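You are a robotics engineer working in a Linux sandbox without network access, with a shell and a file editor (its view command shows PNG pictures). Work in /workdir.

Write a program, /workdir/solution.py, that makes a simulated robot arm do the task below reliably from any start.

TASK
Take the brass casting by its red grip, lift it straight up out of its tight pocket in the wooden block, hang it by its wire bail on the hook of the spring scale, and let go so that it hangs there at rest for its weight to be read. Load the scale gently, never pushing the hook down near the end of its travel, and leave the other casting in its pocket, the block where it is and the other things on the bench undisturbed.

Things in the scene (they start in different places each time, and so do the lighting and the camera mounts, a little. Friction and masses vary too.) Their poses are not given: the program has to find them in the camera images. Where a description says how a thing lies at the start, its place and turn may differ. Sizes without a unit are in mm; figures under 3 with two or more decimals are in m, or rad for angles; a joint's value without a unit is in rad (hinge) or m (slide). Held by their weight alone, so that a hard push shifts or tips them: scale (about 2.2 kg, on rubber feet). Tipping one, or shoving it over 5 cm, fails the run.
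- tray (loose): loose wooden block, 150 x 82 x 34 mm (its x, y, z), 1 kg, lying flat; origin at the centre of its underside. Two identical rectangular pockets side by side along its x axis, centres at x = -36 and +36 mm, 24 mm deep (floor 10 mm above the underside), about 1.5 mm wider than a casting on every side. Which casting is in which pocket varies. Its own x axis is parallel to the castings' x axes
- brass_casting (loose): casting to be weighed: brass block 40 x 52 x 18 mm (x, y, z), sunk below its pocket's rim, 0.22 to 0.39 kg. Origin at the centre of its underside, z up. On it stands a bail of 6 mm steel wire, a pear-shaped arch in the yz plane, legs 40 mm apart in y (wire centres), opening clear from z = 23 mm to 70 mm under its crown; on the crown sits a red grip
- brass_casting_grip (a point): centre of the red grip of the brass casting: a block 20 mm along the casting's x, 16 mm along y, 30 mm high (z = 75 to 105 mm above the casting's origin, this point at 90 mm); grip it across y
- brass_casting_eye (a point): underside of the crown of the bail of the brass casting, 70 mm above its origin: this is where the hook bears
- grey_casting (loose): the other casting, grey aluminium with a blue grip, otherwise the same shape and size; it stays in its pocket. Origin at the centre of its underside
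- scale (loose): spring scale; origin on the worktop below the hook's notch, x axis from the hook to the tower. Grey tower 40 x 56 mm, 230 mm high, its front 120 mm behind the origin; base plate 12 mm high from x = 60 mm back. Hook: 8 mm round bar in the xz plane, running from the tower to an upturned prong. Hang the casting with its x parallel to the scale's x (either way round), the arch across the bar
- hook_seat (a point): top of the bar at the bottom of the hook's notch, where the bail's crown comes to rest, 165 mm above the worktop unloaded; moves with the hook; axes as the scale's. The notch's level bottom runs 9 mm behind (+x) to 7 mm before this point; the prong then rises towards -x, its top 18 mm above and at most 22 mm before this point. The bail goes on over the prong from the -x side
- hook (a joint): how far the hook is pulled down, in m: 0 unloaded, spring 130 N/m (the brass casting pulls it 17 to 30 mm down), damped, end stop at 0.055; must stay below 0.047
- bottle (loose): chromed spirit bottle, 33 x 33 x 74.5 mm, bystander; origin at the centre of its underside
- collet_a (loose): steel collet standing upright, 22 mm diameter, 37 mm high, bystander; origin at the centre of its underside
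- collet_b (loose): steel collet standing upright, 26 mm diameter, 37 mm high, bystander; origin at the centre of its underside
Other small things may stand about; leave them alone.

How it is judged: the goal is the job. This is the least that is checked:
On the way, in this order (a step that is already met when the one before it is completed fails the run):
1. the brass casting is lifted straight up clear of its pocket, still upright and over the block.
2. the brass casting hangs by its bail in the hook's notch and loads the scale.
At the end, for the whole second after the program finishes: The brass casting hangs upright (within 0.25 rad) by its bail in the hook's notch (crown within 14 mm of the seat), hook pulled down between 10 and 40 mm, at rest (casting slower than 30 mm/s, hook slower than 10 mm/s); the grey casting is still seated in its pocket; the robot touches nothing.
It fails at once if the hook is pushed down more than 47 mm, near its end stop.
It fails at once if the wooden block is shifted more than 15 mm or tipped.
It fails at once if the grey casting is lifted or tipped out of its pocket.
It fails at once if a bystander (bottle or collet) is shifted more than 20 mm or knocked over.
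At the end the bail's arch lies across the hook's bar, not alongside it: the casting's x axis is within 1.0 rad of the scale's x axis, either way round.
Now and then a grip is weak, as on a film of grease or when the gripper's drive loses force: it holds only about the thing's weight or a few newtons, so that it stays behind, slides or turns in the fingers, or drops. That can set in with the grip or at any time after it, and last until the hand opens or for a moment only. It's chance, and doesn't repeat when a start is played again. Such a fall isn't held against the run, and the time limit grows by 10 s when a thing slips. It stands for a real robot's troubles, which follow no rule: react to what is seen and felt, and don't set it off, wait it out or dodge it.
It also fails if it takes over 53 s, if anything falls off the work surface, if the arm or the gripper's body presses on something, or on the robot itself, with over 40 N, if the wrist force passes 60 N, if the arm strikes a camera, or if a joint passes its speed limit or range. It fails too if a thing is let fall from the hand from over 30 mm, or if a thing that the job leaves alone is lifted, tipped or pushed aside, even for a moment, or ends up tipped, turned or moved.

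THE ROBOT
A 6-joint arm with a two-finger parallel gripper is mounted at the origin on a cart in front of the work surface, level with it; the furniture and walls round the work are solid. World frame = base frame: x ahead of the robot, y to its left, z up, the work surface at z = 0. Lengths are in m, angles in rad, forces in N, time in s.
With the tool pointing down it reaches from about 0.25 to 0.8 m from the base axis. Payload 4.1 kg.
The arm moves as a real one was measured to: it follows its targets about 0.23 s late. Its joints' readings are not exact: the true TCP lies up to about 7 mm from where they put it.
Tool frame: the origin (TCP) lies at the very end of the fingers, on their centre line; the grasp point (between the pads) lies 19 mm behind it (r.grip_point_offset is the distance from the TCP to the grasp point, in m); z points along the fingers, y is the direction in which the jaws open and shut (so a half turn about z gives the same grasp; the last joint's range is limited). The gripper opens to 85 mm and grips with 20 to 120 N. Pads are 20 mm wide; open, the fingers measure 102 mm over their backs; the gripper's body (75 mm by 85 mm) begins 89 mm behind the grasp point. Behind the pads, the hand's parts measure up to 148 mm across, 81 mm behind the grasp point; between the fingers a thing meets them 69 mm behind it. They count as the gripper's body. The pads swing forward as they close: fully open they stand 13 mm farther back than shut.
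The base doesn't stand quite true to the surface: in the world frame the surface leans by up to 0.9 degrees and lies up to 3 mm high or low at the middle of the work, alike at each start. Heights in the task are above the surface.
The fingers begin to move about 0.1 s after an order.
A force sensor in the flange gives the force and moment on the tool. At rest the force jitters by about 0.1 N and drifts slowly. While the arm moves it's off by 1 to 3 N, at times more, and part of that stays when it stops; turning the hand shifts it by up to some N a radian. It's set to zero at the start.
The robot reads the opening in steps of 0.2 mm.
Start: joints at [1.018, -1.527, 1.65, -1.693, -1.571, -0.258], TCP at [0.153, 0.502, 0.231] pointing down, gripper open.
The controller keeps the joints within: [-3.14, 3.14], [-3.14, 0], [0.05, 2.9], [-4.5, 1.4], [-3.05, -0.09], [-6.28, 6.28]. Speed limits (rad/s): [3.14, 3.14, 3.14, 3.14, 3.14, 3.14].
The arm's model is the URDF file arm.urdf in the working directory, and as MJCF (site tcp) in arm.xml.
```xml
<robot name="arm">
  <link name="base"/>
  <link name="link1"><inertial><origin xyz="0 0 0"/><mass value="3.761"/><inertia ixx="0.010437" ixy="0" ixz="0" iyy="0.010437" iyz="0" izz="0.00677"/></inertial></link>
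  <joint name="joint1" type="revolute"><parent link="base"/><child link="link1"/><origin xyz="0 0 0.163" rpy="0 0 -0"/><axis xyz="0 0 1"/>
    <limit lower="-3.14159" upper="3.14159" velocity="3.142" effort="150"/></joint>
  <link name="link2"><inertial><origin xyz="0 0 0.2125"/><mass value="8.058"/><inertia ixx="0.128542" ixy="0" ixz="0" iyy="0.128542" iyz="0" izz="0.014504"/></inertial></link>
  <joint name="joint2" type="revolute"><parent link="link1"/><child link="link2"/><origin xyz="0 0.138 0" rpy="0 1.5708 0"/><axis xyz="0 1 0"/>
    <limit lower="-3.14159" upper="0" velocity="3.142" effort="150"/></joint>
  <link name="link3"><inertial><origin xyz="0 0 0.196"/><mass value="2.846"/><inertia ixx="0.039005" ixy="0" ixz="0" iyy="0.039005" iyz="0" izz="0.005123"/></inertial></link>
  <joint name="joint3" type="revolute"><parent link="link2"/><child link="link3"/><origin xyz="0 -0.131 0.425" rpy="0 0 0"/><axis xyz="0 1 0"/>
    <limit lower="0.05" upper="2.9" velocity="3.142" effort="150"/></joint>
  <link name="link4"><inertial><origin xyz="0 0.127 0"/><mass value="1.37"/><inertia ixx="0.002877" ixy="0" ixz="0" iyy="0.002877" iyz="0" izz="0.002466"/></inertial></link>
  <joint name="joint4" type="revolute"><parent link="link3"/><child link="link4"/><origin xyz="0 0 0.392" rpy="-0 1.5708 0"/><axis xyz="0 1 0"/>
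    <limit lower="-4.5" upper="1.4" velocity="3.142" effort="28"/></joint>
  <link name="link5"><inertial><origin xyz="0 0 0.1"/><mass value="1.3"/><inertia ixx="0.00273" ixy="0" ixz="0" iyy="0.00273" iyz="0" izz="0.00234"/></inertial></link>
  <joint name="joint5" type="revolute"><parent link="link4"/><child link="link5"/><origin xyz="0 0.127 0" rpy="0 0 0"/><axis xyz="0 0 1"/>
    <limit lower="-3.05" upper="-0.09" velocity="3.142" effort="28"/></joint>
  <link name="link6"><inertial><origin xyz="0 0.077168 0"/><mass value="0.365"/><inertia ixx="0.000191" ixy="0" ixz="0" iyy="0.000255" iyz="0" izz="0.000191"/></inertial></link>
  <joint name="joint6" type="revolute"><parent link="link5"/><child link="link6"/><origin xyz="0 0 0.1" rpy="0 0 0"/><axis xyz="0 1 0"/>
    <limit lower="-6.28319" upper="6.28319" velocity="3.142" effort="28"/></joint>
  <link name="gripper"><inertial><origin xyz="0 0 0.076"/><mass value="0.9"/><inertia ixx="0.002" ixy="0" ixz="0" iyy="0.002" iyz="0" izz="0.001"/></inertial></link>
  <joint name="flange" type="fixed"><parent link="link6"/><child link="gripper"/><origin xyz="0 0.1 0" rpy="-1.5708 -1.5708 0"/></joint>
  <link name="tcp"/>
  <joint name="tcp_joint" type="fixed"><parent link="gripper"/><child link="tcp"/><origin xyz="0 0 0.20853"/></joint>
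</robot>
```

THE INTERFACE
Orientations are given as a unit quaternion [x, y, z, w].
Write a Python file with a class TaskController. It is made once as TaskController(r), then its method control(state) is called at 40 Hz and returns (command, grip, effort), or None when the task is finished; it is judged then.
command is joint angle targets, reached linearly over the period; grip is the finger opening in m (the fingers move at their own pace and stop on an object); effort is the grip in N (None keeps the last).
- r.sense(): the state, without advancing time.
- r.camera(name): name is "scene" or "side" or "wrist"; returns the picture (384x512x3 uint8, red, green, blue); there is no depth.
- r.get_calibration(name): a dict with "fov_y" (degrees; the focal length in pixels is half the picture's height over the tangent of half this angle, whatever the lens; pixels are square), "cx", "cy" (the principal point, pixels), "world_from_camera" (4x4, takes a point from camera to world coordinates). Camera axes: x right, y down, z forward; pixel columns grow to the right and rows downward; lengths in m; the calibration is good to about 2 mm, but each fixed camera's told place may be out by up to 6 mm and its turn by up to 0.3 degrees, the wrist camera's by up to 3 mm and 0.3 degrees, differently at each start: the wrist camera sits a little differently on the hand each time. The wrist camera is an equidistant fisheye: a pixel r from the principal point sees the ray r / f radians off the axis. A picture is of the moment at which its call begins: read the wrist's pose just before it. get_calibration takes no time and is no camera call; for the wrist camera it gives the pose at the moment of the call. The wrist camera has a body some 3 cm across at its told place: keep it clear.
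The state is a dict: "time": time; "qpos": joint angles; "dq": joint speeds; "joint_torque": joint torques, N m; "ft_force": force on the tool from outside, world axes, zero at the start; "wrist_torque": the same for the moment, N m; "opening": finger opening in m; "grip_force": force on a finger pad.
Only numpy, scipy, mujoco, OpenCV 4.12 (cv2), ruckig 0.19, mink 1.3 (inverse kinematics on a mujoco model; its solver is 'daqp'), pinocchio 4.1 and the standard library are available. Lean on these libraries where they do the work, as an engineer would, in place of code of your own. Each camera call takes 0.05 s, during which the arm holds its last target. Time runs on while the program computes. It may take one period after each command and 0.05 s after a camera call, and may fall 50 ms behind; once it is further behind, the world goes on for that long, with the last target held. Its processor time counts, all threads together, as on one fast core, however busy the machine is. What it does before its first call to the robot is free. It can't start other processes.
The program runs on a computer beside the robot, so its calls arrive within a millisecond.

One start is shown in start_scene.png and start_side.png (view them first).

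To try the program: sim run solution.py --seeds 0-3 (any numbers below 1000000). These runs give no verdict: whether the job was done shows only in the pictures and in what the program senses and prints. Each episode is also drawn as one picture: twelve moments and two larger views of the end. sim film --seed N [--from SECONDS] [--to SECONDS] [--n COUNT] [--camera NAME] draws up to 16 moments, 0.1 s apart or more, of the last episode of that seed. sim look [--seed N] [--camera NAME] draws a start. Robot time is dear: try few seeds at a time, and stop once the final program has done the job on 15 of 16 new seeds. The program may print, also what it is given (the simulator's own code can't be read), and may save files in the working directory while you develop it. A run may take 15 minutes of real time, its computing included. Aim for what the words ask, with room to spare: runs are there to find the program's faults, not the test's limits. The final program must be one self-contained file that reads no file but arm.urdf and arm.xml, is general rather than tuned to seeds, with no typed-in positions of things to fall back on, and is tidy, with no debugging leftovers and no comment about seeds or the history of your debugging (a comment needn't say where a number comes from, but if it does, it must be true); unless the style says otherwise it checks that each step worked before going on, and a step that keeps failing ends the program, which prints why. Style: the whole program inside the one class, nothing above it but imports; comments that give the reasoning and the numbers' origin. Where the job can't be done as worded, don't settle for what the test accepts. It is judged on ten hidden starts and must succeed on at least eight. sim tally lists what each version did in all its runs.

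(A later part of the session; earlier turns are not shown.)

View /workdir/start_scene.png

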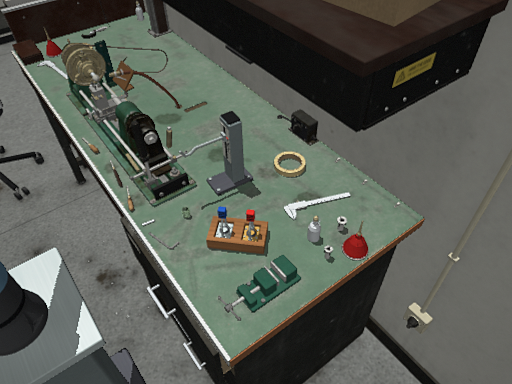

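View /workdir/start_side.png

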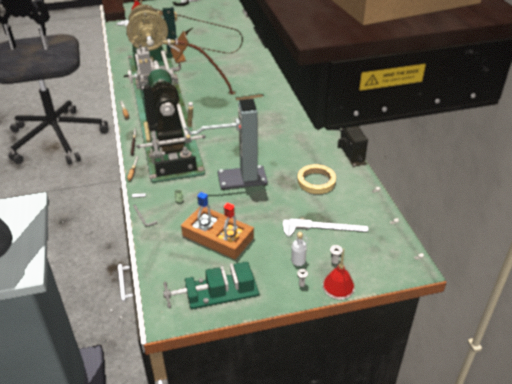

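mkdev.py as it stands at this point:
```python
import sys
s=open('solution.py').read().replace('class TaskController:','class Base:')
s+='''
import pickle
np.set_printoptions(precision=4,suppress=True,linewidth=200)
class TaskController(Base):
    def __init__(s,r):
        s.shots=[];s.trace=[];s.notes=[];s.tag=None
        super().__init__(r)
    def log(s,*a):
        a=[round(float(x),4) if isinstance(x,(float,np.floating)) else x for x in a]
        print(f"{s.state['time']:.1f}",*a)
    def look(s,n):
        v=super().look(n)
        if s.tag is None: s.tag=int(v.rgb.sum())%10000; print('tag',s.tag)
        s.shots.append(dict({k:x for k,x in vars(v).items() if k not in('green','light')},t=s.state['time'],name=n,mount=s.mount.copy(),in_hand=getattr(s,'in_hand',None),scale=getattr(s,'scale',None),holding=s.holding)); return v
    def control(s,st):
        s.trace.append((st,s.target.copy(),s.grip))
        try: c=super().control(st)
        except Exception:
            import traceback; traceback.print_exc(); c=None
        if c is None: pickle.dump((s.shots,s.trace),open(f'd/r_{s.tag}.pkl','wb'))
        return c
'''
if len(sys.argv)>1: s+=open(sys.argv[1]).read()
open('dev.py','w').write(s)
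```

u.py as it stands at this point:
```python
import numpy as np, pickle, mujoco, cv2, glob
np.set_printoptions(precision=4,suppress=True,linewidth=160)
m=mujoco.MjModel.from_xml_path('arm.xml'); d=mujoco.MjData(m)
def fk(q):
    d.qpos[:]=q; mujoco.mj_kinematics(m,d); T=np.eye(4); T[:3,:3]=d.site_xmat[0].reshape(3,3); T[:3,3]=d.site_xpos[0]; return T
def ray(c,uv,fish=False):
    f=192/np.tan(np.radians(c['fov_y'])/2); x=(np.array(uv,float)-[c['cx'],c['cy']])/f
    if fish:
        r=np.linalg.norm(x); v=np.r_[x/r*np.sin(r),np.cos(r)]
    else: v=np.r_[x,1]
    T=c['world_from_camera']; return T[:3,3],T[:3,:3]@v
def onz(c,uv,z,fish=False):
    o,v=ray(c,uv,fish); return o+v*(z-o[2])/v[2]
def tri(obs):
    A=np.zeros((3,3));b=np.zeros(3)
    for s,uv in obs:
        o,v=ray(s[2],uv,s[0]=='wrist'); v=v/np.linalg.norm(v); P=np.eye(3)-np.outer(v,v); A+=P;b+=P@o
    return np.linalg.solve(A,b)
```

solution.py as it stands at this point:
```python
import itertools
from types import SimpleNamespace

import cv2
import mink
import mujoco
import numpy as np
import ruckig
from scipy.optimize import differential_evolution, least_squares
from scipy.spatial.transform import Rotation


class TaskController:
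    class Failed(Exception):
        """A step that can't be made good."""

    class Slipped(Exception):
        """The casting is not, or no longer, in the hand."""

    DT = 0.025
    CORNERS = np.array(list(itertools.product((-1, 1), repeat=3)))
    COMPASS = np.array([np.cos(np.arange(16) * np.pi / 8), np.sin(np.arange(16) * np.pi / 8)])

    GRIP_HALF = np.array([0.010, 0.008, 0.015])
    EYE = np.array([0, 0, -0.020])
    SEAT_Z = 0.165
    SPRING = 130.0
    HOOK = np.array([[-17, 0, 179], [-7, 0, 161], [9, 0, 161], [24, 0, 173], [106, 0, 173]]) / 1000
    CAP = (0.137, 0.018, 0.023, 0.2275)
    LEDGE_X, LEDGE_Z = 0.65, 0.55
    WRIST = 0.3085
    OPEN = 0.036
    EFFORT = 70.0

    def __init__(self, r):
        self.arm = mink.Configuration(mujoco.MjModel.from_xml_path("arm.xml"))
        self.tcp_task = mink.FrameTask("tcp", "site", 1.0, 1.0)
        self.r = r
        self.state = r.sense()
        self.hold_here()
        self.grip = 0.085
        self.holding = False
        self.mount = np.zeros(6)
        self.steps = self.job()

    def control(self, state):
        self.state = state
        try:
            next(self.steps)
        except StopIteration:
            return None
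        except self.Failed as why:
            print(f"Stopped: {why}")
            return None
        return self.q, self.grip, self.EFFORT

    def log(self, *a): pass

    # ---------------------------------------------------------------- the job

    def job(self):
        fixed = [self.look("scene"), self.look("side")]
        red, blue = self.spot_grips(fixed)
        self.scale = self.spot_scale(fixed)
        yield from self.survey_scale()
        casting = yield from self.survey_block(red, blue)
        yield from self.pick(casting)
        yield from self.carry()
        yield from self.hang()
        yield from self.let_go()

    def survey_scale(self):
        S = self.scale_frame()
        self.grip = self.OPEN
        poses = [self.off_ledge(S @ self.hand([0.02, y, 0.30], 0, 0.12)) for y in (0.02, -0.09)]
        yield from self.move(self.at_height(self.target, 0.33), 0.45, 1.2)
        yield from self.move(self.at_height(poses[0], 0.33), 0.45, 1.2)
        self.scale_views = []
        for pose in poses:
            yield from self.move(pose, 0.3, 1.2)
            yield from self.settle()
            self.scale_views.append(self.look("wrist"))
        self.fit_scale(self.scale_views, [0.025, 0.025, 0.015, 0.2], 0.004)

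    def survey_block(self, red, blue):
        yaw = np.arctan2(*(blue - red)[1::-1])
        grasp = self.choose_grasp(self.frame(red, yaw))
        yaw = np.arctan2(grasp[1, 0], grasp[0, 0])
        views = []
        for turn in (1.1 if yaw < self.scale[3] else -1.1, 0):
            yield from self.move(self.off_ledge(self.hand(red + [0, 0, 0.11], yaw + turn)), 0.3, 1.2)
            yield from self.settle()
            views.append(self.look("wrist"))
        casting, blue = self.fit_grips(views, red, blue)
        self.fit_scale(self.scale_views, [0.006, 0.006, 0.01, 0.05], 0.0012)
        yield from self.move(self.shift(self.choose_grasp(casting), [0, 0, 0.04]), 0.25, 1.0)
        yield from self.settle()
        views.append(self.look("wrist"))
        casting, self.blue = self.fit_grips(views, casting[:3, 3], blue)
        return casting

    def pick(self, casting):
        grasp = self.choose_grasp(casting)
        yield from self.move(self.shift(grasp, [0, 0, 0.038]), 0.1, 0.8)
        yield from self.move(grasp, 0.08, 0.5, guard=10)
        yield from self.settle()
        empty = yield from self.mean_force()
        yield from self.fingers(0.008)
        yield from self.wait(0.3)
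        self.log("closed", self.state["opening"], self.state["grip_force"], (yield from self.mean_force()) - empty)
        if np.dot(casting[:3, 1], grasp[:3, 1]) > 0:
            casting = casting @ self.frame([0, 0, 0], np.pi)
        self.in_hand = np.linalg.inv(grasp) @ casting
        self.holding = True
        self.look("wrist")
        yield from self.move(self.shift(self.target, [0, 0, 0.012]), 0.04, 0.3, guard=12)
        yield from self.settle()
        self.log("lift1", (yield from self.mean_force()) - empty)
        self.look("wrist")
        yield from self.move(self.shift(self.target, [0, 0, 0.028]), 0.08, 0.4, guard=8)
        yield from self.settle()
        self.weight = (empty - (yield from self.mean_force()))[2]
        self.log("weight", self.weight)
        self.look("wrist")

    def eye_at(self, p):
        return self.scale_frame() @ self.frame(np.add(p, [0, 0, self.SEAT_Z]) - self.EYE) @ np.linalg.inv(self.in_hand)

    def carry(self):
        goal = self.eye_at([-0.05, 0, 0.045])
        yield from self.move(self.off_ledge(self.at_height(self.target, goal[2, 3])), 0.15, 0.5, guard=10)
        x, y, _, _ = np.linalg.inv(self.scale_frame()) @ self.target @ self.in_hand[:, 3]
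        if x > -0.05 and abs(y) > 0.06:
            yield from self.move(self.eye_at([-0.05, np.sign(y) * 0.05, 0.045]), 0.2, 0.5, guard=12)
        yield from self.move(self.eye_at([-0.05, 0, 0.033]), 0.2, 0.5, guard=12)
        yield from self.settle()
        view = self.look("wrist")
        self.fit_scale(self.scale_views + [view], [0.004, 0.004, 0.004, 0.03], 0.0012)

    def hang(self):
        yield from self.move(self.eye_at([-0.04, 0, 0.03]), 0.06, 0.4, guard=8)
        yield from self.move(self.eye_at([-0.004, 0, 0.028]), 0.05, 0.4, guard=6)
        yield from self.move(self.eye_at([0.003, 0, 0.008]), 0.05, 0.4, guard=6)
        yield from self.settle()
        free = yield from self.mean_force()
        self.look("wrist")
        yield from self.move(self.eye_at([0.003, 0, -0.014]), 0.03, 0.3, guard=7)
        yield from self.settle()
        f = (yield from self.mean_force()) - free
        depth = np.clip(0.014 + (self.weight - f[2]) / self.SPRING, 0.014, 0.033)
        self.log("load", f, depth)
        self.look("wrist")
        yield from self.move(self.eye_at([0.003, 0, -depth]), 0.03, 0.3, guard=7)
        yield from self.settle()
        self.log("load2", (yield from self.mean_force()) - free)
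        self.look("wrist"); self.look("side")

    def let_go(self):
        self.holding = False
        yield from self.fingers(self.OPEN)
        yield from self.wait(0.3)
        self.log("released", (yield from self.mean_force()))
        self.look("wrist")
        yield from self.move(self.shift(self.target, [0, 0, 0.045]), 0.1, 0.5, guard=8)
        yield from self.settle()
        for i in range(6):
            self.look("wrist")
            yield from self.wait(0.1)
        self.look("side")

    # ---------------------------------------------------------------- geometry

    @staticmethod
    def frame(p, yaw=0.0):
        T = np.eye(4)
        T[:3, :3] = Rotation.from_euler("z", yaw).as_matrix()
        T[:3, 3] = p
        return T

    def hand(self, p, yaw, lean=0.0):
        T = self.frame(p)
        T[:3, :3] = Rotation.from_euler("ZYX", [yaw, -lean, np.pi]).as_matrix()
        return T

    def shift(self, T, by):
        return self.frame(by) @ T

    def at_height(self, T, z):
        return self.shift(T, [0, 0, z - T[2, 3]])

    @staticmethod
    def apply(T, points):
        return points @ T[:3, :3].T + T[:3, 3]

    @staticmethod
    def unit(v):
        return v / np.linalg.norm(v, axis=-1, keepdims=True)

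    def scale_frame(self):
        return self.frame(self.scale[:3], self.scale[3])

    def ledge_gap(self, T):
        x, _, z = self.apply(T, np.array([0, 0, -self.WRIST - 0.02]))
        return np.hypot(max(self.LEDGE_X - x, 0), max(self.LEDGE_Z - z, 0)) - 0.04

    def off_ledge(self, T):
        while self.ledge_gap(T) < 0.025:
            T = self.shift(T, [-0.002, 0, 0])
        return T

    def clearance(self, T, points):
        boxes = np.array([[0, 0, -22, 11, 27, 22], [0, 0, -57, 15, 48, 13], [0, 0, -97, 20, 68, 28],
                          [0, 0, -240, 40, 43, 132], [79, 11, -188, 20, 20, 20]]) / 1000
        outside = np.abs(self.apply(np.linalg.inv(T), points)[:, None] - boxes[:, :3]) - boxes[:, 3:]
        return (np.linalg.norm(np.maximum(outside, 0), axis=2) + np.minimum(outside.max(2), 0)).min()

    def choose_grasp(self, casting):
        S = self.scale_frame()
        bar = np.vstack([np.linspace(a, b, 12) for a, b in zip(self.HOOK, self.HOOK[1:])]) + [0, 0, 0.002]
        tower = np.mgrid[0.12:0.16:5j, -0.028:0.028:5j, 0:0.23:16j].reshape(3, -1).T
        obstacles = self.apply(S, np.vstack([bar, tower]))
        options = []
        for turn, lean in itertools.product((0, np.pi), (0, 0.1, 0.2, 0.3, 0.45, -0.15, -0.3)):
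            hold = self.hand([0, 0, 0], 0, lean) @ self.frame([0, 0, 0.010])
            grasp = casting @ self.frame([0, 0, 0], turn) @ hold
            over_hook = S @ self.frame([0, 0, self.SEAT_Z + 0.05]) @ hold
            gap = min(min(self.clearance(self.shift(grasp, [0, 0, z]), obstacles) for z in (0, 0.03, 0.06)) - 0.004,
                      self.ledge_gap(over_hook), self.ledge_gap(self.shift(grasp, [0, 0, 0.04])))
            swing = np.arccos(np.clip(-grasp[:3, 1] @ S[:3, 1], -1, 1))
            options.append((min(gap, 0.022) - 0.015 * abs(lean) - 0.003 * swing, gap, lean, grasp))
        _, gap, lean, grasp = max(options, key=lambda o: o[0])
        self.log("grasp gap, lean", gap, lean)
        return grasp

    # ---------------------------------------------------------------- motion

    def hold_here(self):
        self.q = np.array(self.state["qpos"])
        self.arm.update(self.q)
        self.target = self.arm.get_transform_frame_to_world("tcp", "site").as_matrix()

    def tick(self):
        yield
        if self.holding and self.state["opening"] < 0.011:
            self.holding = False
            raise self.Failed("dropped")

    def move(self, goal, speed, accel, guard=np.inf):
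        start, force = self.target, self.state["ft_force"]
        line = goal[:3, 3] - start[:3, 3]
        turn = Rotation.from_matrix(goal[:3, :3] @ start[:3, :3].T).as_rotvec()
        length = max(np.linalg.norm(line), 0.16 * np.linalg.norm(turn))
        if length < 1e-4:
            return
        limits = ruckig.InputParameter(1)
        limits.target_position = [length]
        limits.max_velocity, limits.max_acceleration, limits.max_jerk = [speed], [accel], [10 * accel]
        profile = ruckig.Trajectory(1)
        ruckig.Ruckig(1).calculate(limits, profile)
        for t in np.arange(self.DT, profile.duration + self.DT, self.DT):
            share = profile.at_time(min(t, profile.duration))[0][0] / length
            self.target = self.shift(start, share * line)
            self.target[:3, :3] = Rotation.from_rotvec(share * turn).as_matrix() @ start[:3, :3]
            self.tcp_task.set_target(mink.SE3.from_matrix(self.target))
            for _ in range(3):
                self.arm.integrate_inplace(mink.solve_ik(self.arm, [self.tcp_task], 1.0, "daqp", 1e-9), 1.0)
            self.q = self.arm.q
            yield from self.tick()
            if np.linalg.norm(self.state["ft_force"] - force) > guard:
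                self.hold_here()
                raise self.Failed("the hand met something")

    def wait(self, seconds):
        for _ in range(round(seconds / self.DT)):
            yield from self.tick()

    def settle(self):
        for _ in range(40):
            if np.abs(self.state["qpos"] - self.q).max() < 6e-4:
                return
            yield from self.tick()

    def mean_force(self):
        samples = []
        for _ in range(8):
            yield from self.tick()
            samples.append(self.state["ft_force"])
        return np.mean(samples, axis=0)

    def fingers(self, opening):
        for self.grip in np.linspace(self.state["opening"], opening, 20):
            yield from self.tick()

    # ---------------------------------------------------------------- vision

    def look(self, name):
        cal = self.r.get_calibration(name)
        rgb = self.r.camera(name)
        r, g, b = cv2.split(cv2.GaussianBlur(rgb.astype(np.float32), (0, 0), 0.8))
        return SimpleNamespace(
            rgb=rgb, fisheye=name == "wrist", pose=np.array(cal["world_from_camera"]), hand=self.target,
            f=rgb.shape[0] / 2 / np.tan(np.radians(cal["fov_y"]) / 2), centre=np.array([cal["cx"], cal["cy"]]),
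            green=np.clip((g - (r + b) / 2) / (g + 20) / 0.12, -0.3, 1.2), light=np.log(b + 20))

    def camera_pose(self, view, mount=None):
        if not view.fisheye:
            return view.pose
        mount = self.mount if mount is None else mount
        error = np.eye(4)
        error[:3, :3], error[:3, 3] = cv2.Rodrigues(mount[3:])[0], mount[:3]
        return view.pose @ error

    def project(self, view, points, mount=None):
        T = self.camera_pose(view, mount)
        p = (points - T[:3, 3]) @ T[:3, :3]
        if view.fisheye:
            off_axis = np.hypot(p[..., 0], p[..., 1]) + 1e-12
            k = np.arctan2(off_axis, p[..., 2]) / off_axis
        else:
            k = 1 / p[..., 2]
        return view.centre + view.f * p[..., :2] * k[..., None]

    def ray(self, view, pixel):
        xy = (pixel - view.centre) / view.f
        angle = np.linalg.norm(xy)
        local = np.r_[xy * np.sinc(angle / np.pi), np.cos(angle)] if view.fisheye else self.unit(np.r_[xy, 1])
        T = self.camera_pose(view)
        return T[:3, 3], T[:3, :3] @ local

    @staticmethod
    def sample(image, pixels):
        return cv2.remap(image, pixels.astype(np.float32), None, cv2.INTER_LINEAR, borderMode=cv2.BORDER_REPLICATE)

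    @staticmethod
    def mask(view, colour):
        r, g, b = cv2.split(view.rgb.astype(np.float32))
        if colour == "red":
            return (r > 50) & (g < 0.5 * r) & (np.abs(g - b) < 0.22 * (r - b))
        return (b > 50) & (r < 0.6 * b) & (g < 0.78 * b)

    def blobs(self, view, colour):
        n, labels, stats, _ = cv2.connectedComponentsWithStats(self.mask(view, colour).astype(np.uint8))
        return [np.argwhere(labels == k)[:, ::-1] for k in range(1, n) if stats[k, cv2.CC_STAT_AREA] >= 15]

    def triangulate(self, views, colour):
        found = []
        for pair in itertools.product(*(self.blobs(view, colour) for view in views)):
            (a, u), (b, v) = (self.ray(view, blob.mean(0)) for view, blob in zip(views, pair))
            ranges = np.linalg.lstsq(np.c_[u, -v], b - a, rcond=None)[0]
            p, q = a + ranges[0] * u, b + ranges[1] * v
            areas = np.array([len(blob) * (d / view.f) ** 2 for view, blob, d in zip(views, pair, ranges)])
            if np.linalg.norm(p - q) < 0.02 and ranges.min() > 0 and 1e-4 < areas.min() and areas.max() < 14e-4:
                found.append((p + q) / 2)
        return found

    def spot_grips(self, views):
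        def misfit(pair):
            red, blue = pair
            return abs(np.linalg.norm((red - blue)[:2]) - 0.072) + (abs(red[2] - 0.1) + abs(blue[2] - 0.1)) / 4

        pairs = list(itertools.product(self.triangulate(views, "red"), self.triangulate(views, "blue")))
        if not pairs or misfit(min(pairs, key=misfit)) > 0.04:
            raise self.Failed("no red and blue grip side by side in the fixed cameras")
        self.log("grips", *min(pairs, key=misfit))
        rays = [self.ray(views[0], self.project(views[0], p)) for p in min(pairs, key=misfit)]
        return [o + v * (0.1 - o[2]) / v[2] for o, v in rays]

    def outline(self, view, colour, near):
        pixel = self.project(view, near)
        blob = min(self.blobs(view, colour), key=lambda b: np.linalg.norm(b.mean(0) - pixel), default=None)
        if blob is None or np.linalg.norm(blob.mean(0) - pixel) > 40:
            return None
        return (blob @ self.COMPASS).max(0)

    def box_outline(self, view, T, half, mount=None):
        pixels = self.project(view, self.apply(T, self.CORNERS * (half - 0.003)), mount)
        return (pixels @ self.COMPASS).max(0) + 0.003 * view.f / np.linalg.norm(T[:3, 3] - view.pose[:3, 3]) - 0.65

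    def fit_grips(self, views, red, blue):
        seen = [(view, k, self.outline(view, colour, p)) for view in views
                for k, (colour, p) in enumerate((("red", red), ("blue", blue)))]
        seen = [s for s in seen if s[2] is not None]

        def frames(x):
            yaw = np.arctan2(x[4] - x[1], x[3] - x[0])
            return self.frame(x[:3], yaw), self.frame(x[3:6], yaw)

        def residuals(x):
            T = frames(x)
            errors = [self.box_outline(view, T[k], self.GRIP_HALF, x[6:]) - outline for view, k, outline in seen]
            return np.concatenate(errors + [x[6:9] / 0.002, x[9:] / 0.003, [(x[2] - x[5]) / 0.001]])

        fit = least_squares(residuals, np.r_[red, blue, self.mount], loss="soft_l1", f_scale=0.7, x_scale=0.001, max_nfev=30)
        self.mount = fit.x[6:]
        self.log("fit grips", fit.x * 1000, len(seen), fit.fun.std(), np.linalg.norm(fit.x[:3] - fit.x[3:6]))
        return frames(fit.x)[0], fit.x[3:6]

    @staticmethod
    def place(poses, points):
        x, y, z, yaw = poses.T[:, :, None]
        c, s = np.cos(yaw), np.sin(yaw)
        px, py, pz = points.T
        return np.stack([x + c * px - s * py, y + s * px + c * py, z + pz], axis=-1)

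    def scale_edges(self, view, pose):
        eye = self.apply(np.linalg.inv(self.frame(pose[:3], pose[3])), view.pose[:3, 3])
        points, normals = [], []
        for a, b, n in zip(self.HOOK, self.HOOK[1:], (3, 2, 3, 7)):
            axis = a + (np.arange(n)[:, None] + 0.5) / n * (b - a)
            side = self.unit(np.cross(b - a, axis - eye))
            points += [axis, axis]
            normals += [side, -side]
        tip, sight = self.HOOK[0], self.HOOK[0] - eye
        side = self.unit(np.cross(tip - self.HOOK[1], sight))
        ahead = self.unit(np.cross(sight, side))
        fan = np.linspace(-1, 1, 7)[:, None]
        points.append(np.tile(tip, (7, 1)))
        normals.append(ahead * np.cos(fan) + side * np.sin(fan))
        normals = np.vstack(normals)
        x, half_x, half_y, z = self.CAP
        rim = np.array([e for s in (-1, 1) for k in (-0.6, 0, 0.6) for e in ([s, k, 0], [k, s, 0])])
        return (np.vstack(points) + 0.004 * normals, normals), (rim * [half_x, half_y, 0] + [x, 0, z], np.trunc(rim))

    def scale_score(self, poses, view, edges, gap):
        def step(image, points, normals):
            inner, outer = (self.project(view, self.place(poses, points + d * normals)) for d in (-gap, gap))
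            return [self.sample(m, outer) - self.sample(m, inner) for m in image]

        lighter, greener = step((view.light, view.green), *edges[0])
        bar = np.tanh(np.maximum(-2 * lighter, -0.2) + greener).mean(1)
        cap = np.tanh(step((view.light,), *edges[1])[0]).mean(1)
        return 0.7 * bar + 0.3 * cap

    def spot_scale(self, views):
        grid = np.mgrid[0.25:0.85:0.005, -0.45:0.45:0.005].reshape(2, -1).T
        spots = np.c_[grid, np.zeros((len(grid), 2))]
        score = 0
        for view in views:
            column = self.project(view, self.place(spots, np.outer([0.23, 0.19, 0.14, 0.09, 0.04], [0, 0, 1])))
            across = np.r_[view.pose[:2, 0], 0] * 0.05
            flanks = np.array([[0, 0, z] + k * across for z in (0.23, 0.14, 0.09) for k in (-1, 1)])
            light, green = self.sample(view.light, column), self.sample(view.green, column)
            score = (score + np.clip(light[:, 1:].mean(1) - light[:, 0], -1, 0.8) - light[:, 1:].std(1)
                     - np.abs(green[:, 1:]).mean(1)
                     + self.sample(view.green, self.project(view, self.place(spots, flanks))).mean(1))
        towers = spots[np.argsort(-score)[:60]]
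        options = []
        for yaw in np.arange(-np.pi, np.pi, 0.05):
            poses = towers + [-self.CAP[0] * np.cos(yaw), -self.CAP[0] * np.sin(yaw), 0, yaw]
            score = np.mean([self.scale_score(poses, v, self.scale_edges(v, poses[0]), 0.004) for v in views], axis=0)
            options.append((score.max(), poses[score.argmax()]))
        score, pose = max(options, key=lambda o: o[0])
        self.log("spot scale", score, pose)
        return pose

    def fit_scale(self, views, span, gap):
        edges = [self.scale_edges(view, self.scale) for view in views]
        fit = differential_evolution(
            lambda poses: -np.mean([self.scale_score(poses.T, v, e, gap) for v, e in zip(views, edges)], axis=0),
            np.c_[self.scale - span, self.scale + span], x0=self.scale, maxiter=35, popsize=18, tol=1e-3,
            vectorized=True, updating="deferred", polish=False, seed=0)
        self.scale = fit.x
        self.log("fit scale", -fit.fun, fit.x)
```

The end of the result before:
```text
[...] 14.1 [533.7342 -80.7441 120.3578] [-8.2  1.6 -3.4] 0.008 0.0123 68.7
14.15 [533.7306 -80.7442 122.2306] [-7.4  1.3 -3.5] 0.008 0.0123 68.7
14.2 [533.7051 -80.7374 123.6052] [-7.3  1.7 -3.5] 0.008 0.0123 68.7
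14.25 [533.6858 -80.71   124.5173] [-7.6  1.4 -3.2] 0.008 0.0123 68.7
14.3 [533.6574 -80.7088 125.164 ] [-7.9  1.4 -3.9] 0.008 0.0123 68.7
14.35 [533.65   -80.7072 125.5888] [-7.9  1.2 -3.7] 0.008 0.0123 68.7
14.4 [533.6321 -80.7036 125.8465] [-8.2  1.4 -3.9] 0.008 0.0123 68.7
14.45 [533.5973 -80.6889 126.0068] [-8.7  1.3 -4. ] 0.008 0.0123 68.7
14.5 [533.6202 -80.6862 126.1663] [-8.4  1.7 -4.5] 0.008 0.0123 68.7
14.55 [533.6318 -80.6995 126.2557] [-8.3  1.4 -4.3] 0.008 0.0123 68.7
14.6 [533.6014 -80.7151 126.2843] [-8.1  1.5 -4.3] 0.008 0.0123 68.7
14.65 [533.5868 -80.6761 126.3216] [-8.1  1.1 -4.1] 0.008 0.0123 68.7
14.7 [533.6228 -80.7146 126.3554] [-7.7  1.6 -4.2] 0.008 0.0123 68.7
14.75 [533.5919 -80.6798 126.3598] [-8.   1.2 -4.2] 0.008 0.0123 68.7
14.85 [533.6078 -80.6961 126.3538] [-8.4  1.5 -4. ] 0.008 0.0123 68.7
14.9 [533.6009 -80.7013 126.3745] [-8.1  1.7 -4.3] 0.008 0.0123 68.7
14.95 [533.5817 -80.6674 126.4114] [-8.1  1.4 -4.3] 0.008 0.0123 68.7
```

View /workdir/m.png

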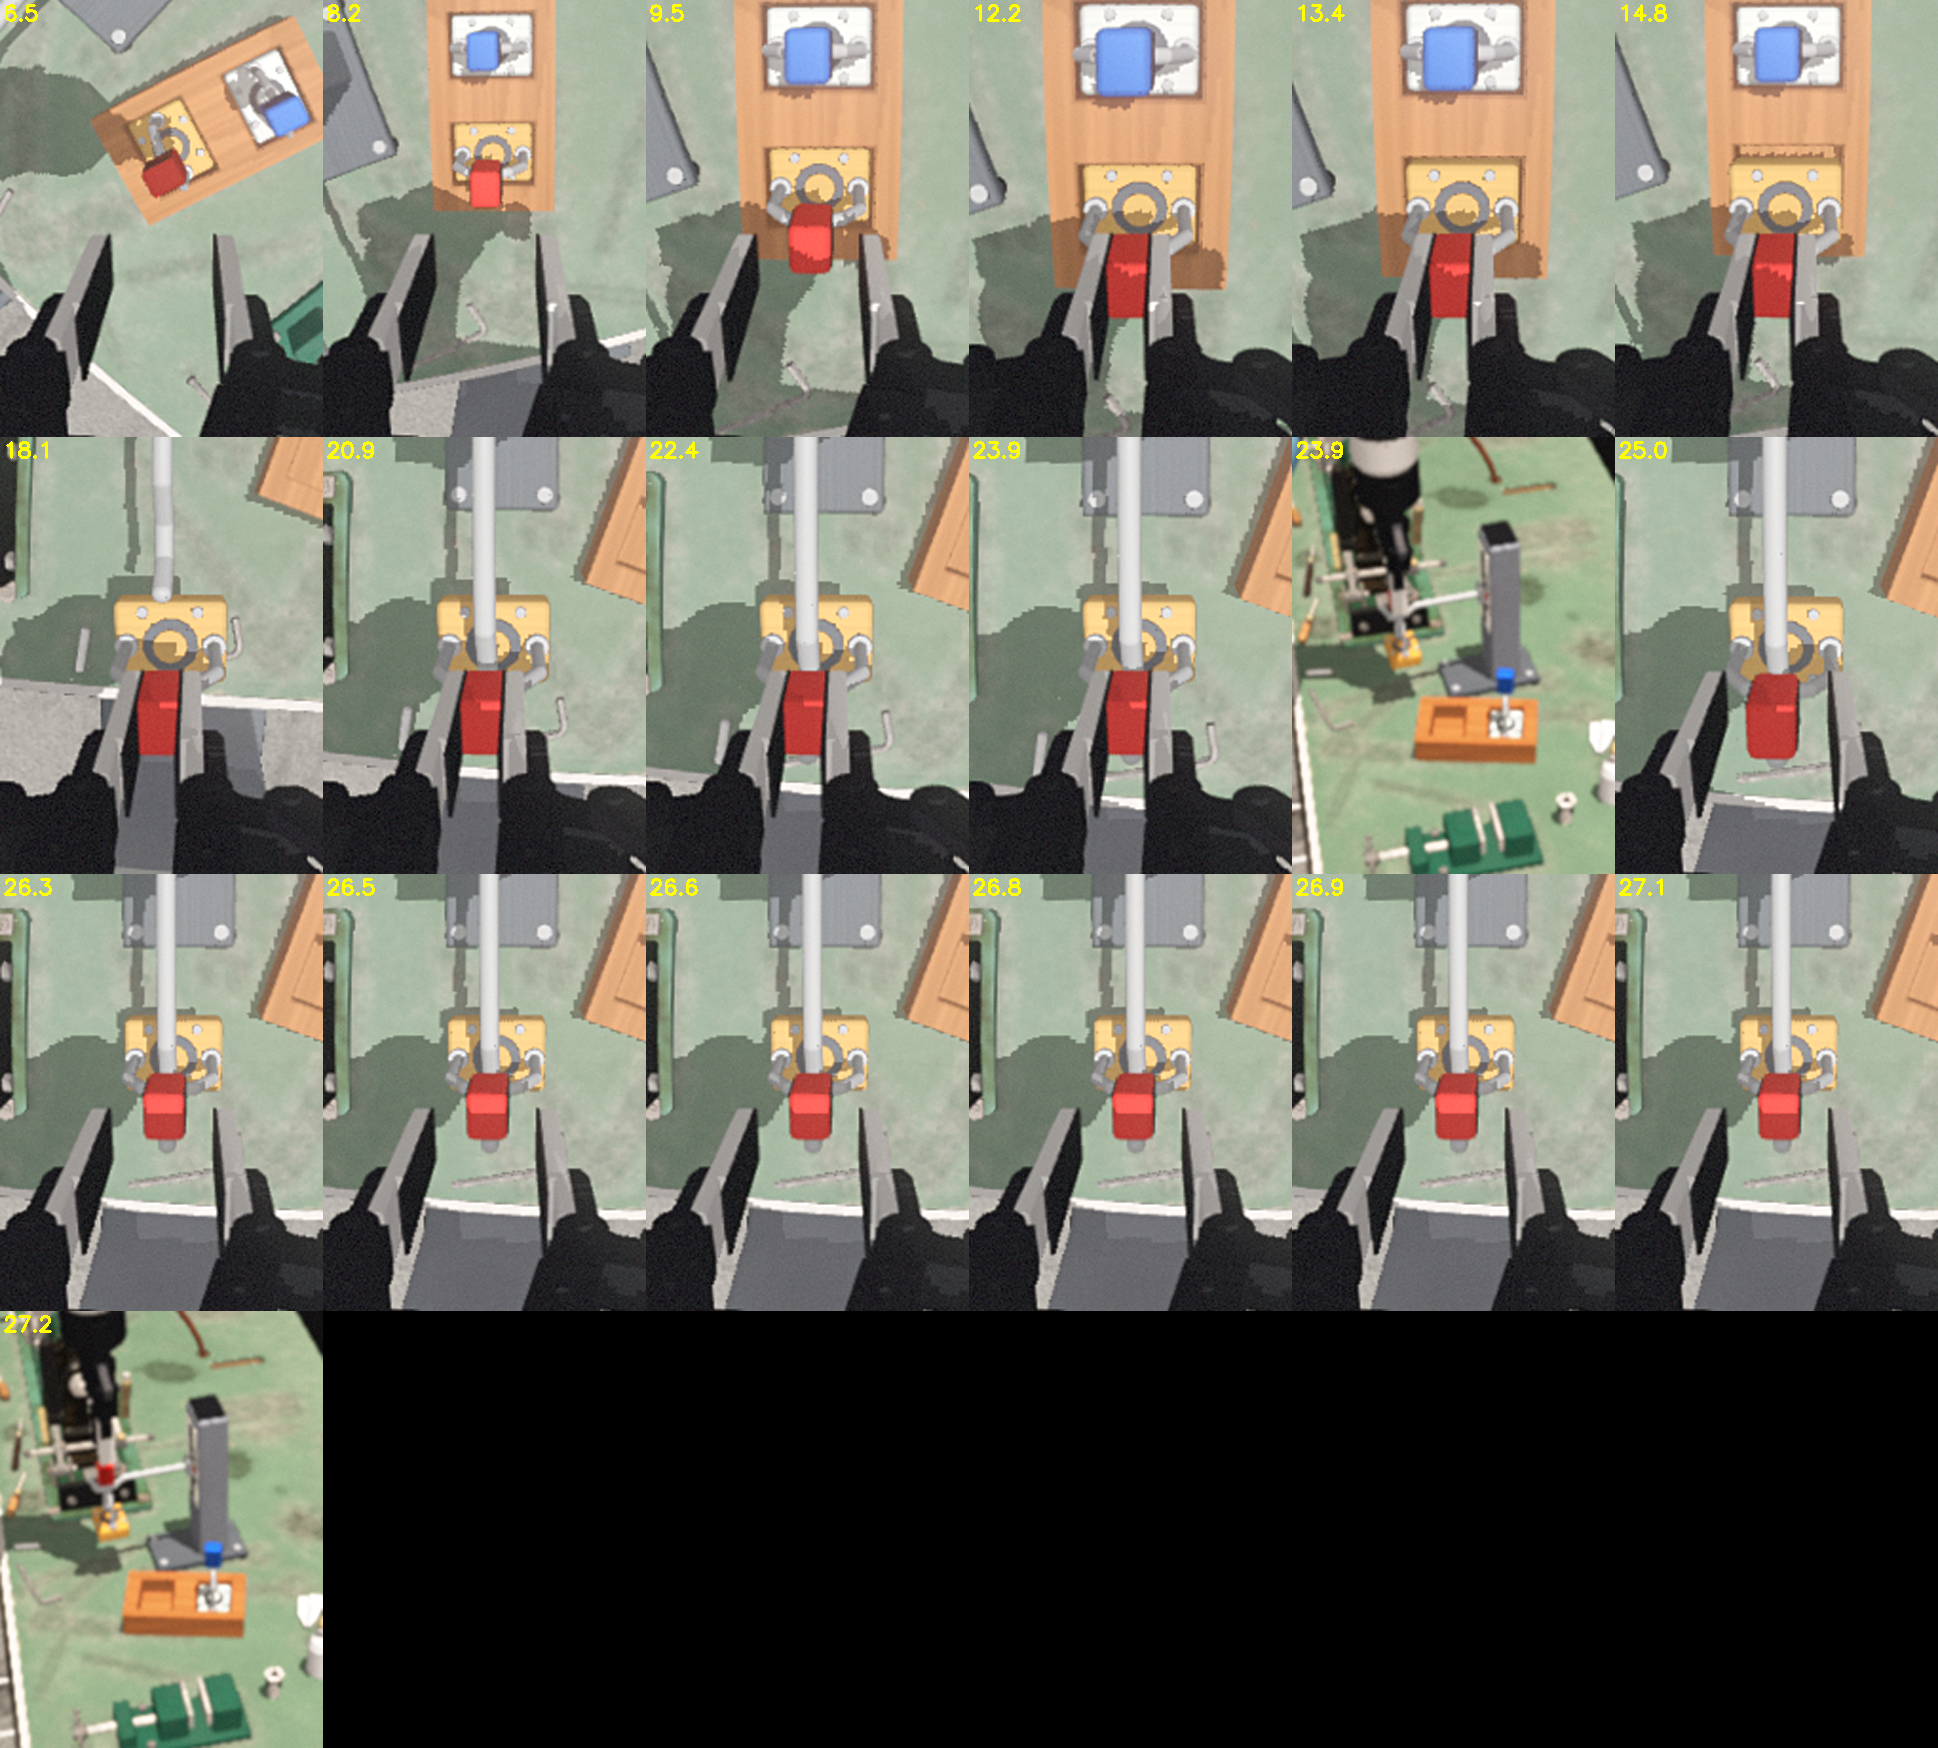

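```bash
cd /workdir; sed -i 's/self.state\["opening"\] < 0.011/self.state["opening"] < 0.007/; s/self.fingers(0.008)/self.fingers(0.002)/' solution.py; python mkdev.py; sim run dev.py --seeds 103,104,125,126,128,123 | grep -v -e "grasp gap" -e drawn
```

```bash
cd /workdir; cat > mk.py <<'E'
from u import *
import sys
from types import SimpleNamespace as NS
from solution import TaskController as C
rows=[]
for t in sys.argv[1:]:
  sh,tr=pickle.load(open(f'd/r_{t}.pkl','rb')); r=[]
  for s in sh[4:7]+sh[10:11]:
    v=NS(**s); im=cv2.resize(v.rgb[...,::-1],None,fx=4,fy=4,interpolation=cv2.INTER_NEAREST); P=[]
    for col,c in (('red',(0,255,0)),('blue',(0,255,255)),('brass',(255,0,255))):
        mk=cv2.resize(C.mask(v,col).astype(np.uint8),None,fx=4,fy=4,interpolation=cv2.INTER_NEAREST)
        cv2.drawContours(im,cv2.findContours(mk,cv2.RETR_LIST,cv2.CHAIN_APPROX_NONE)[0],-1,c,1)
    r.append(im[440:1100,760:1240])
  rows.append(np.hstack(r))
cv2.imwrite('m2.png',np.vstack(rows))
E
python mk.py 997 3743
```

View /workdir/m2.png

```text
seed 103: ran (13.97 s, 0.15 s of it while the program computed)
  peaks (forces smoothed over 0.04 s; joint_speed as a share of its limit): {'wrist_N': 32.78, 'joint_speed': 0.56}
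  printed:
    tag 2631
    0.0 grips [ 0.4737 -0.0539  0.145 ] [ 0.4707 -0.1172  0.1381]
    0.0 spot scale 0.388 [ 0.5286  0.0175  0.     -0.0916]
    5.1 fit scale 0.6148 [ 0.5308  0.0306  0.0027 -0.0959]
    8.2 fit grips [489.6656  -7.8903  74.4551 486.5968 -84.3549  74.5028  -1.3822  -9.5424  -0.2828   1.813   -0.7851   0.0244] 4 1.0953 0.0765
    8.2 fit scale 0.3408 [ 0.5354  0.0324 -0.0035 -0.0889]
    9.5 fit grips [489.6071  -7.7629  88.0261 486.3736 -84.4672  87.3157  -1.4716  -5.8582 -13.6621   2.1502  -1.0155   0.1847] 6 2.7535 0.0768
    12.4 closed 0.0125 64.676 [-7.6522 -1.5223 31.4639]
    Stopped: the hand met something
seed 104: stopped at 12.17 s: the force at the wrist passed 60 N (12.17 s, 0.21 s of it while the program computed)
  peaks (forces smoothed over 0.04 s; joint_speed as a share of its limit): {'wrist_N': 60.81, 'joint_speed': 0.56}
  printed:
    tag 8827
    0.0 grips [0.5579 0.0023 0.1085] [ 0.5759 -0.0661  0.1104]
    0.0 spot scale 0.6781 [0.5975 0.07   0.     0.2584]
    5.0 fit scale 0.5406 [ 0.5999  0.0769 -0.0012  0.2873]
    8.1 fit grips [563.5658  22.7272  57.1617 585.6169 -60.1483  57.1179   0.2517 -14.7963  -0.3943   1.7778   0.2403   0.0536] 4 1.5079 0.0858
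    8.1 fit scale 0.2908 [ 0.6058  0.0786 -0.0008  0.2867]
    9.6 fit grips [563.1575  21.9691  75.407  584.9083 -59.3486  73.8112   1.2558  -9.5467 -13.6062   1.3741  -3.1802  -1.0496] 6 5.3429 0.0842
seed 125: ran (27.95 s, 0.15 s of it while the program computed)
  peaks (forces smoothed over 0.04 s; joint_speed as a share of its limit): {'wrist_N': 5.81, 'joint_speed': 0.56}
  printed:
    tag 4531
    0.0 grips [ 0.6011 -0.0674  0.0921] [ 0.5284 -0.0644  0.09  ]
    0.0 spot scale 0.6595 [0.551  0.0667 0.     0.2084]
    5.0 fit scale 0.7465 [ 0.551   0.0725 -0.0015  0.1983]
    8.2 fit grips [598.7025 -72.4328 101.0084 526.4389 -71.0536 100.7696  -1.4858  -0.8431  -0.1635   0.8588  -1.3854  -0.1145] 4 0.4106 0.0723
    8.2 fit scale 0.6193 [ 0.5532  0.0755 -0.0019  0.2083]
    9.5 fit grips [598.7032 -72.5552  99.9551 526.1368 -71.2719  99.1919  -1.5501  -0.8361  -0.5063   1.4426  -0.7302   0.1818] 6 0.4034 0.0726
    12.2 closed 0.0121 70.1836 [-1.2467  1.4478  5.0777]
    13.3 lift1 [-0.4621 -0.1069 -3.8753]
    14.7 weight 3.1908
    18.0 fit scale 0.6015 [ 0.5536  0.0752 -0.0013  0.2068]
    22.4 load [ 0.4439 -0.5098  2.6678] 0.018
    23.3 load2 [ 0.534  -0.0025  2.9537]
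    24.4 released [ 0.8596 -2.8397  0.2119]
seed 126: ran (27.8 s, 0.15 s of it while the program computed)
  peaks (forces smoothed over 0.04 s; joint_speed as a share of its limit): {'wrist_N': 6.13, 'joint_speed': 0.56}
  printed:
    tag 4781
    0.0 grips [ 0.5289 -0.0231  0.0989] [0.4775 0.026  0.1012]
    0.0 spot scale 0.4221 [ 0.5481  0.0507  0.     -0.0416]
    5.0 fit scale 0.7172 [ 0.5409  0.0515 -0.0031 -0.0758]
    8.1 fit grips [527.1606 -25.3252  97.207  476.2142  25.5862  96.9729  -0.4085  -1.3225  -0.2184   0.7324  -0.5011  -0.0369] 4 0.284 0.072
    8.1 fit scale 0.6045 [ 0.5431  0.0505 -0.0029 -0.055 ]
    9.3 fit grips [527.2778 -25.2447  98.9347 476.5231  25.4119  98.2976  -0.2659  -1.231   -0.4746   0.1136  -1.1019  -0.0965] 6 0.3023 0.0717
    11.8 closed 0.0119 70.1656 [-0.4766  0.6825  4.9828]
    13.0 lift1 [-0.3255 -0.8262 -2.8589]
    14.3 weight 3.8531
    17.6 fit scale 0.577 [ 0.543   0.0507 -0.0029 -0.0545]
    21.9 load [-0.1271  0.3558  2.0948] 0.0275
    23.2 load2 [-0.2584 -0.9083  3.892 ]
    24.3 released [-1.0751 -0.7063  0.928 ]
seed 128: ran (28.33 s, 0.13 s of it while the program computed)
  peaks (forces smoothed over 0.04 s; joint_speed as a share of its limit): {'wrist_N': 5.38, 'joint_speed': 0.66}
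  printed:
    tag 7659
    0.0 grips [ 0.6065 -0.1089  0.0926] [ 0.5349 -0.1026  0.0909]
    0.0 spot scale 0.4801 [ 0.5381  0.1107  0.     -0.0416]
    4.9 fit scale 0.6707 [ 0.5413  0.1182 -0.0049 -0.0473]
    8.3 fit grips [ 608.173  -109.5362   94.1252  534.6157 -105.6024   94.1644   -1.3471   -0.5229   -0.0711    0.7221   -1.0531   -0.0663] 4 1.1192 0.0737
    8.3 fit scale 0.5427 [ 0.5426  0.1183 -0.001  -0.036 ]
    9.6 fit grips [ 607.7646 -109.606    99.722   535.4464 -105.7779  100.0771   -1.9681    1.0165    0.2443    0.6496    0.0321    0.5798] 6 1.0329 0.0724
    12.3 closed 0.0121 70.3082 [-0.8395  1.4872  4.4023]
    13.4 lift1 [-0.1272  0.6985 -3.0133]
    14.8 weight 2.588
    18.6 fit scale 0.5065 [ 0.5416  0.1186 -0.0017 -0.0368]
    22.9 load [-0.0956  0.1068  2.3617] 0.0157
    23.7 load2 [0.2909 0.0575 1.9947]
    24.8 released [ 2.5287 -3.1176  0.1284]
seed 123: ran (27.84 s, 0.14 s of it while the program computed)
  peaks (forces smoothed over 0.04 s; joint_speed as a share of its limit): {'wrist_N': 4.37, 'joint_speed': 0.56}
  printed:
    tag 4511
    0.0 grips [ 0.6045 -0.1126  0.0947] [ 0.5803 -0.0408  0.0906]
    0.0 spot scale 0.4429 [0.5753 0.0233 0.     0.5084]
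    5.0 fit scale 0.7187 [ 0.5699  0.021  -0.0036  0.5463]
    8.1 fit grips [ 599.1479 -114.4947  104.0292  572.9915  -47.8113  103.8936   -1.0941   -0.6337   -0.1455    0.6684   -0.5438    0.025 ] 4 0.3089 0.0716
    8.1 fit scale 0.5758 [ 0.5718  0.0218 -0.0014  0.5616]
    9.4 fit grips [ 599.3142 -114.2773  103.5569  573.0676  -47.5596  103.4234   -1.6358   -1.1456   -0.4022   -0.0176    1.1876    0.5669] 6 0.3228 0.0717
    12.1 closed 0.0116 70.3104 [0.1329 0.4597 4.0272]
    13.2 lift1 [ 0.1076  0.1843 -3.7575]
    14.6 weight 3.7961
    17.9 fit scale 0.5375 [ 0.5722  0.0219 -0.0013  0.5613]
    22.2 load [ 0.0894 -0.2294  2.834 ] 0.0214
    23.2 load2 [0.7839 0.073  3.2358]
    24.3 released [ 2.2755 -0.5575 -0.0123]
6 run
```

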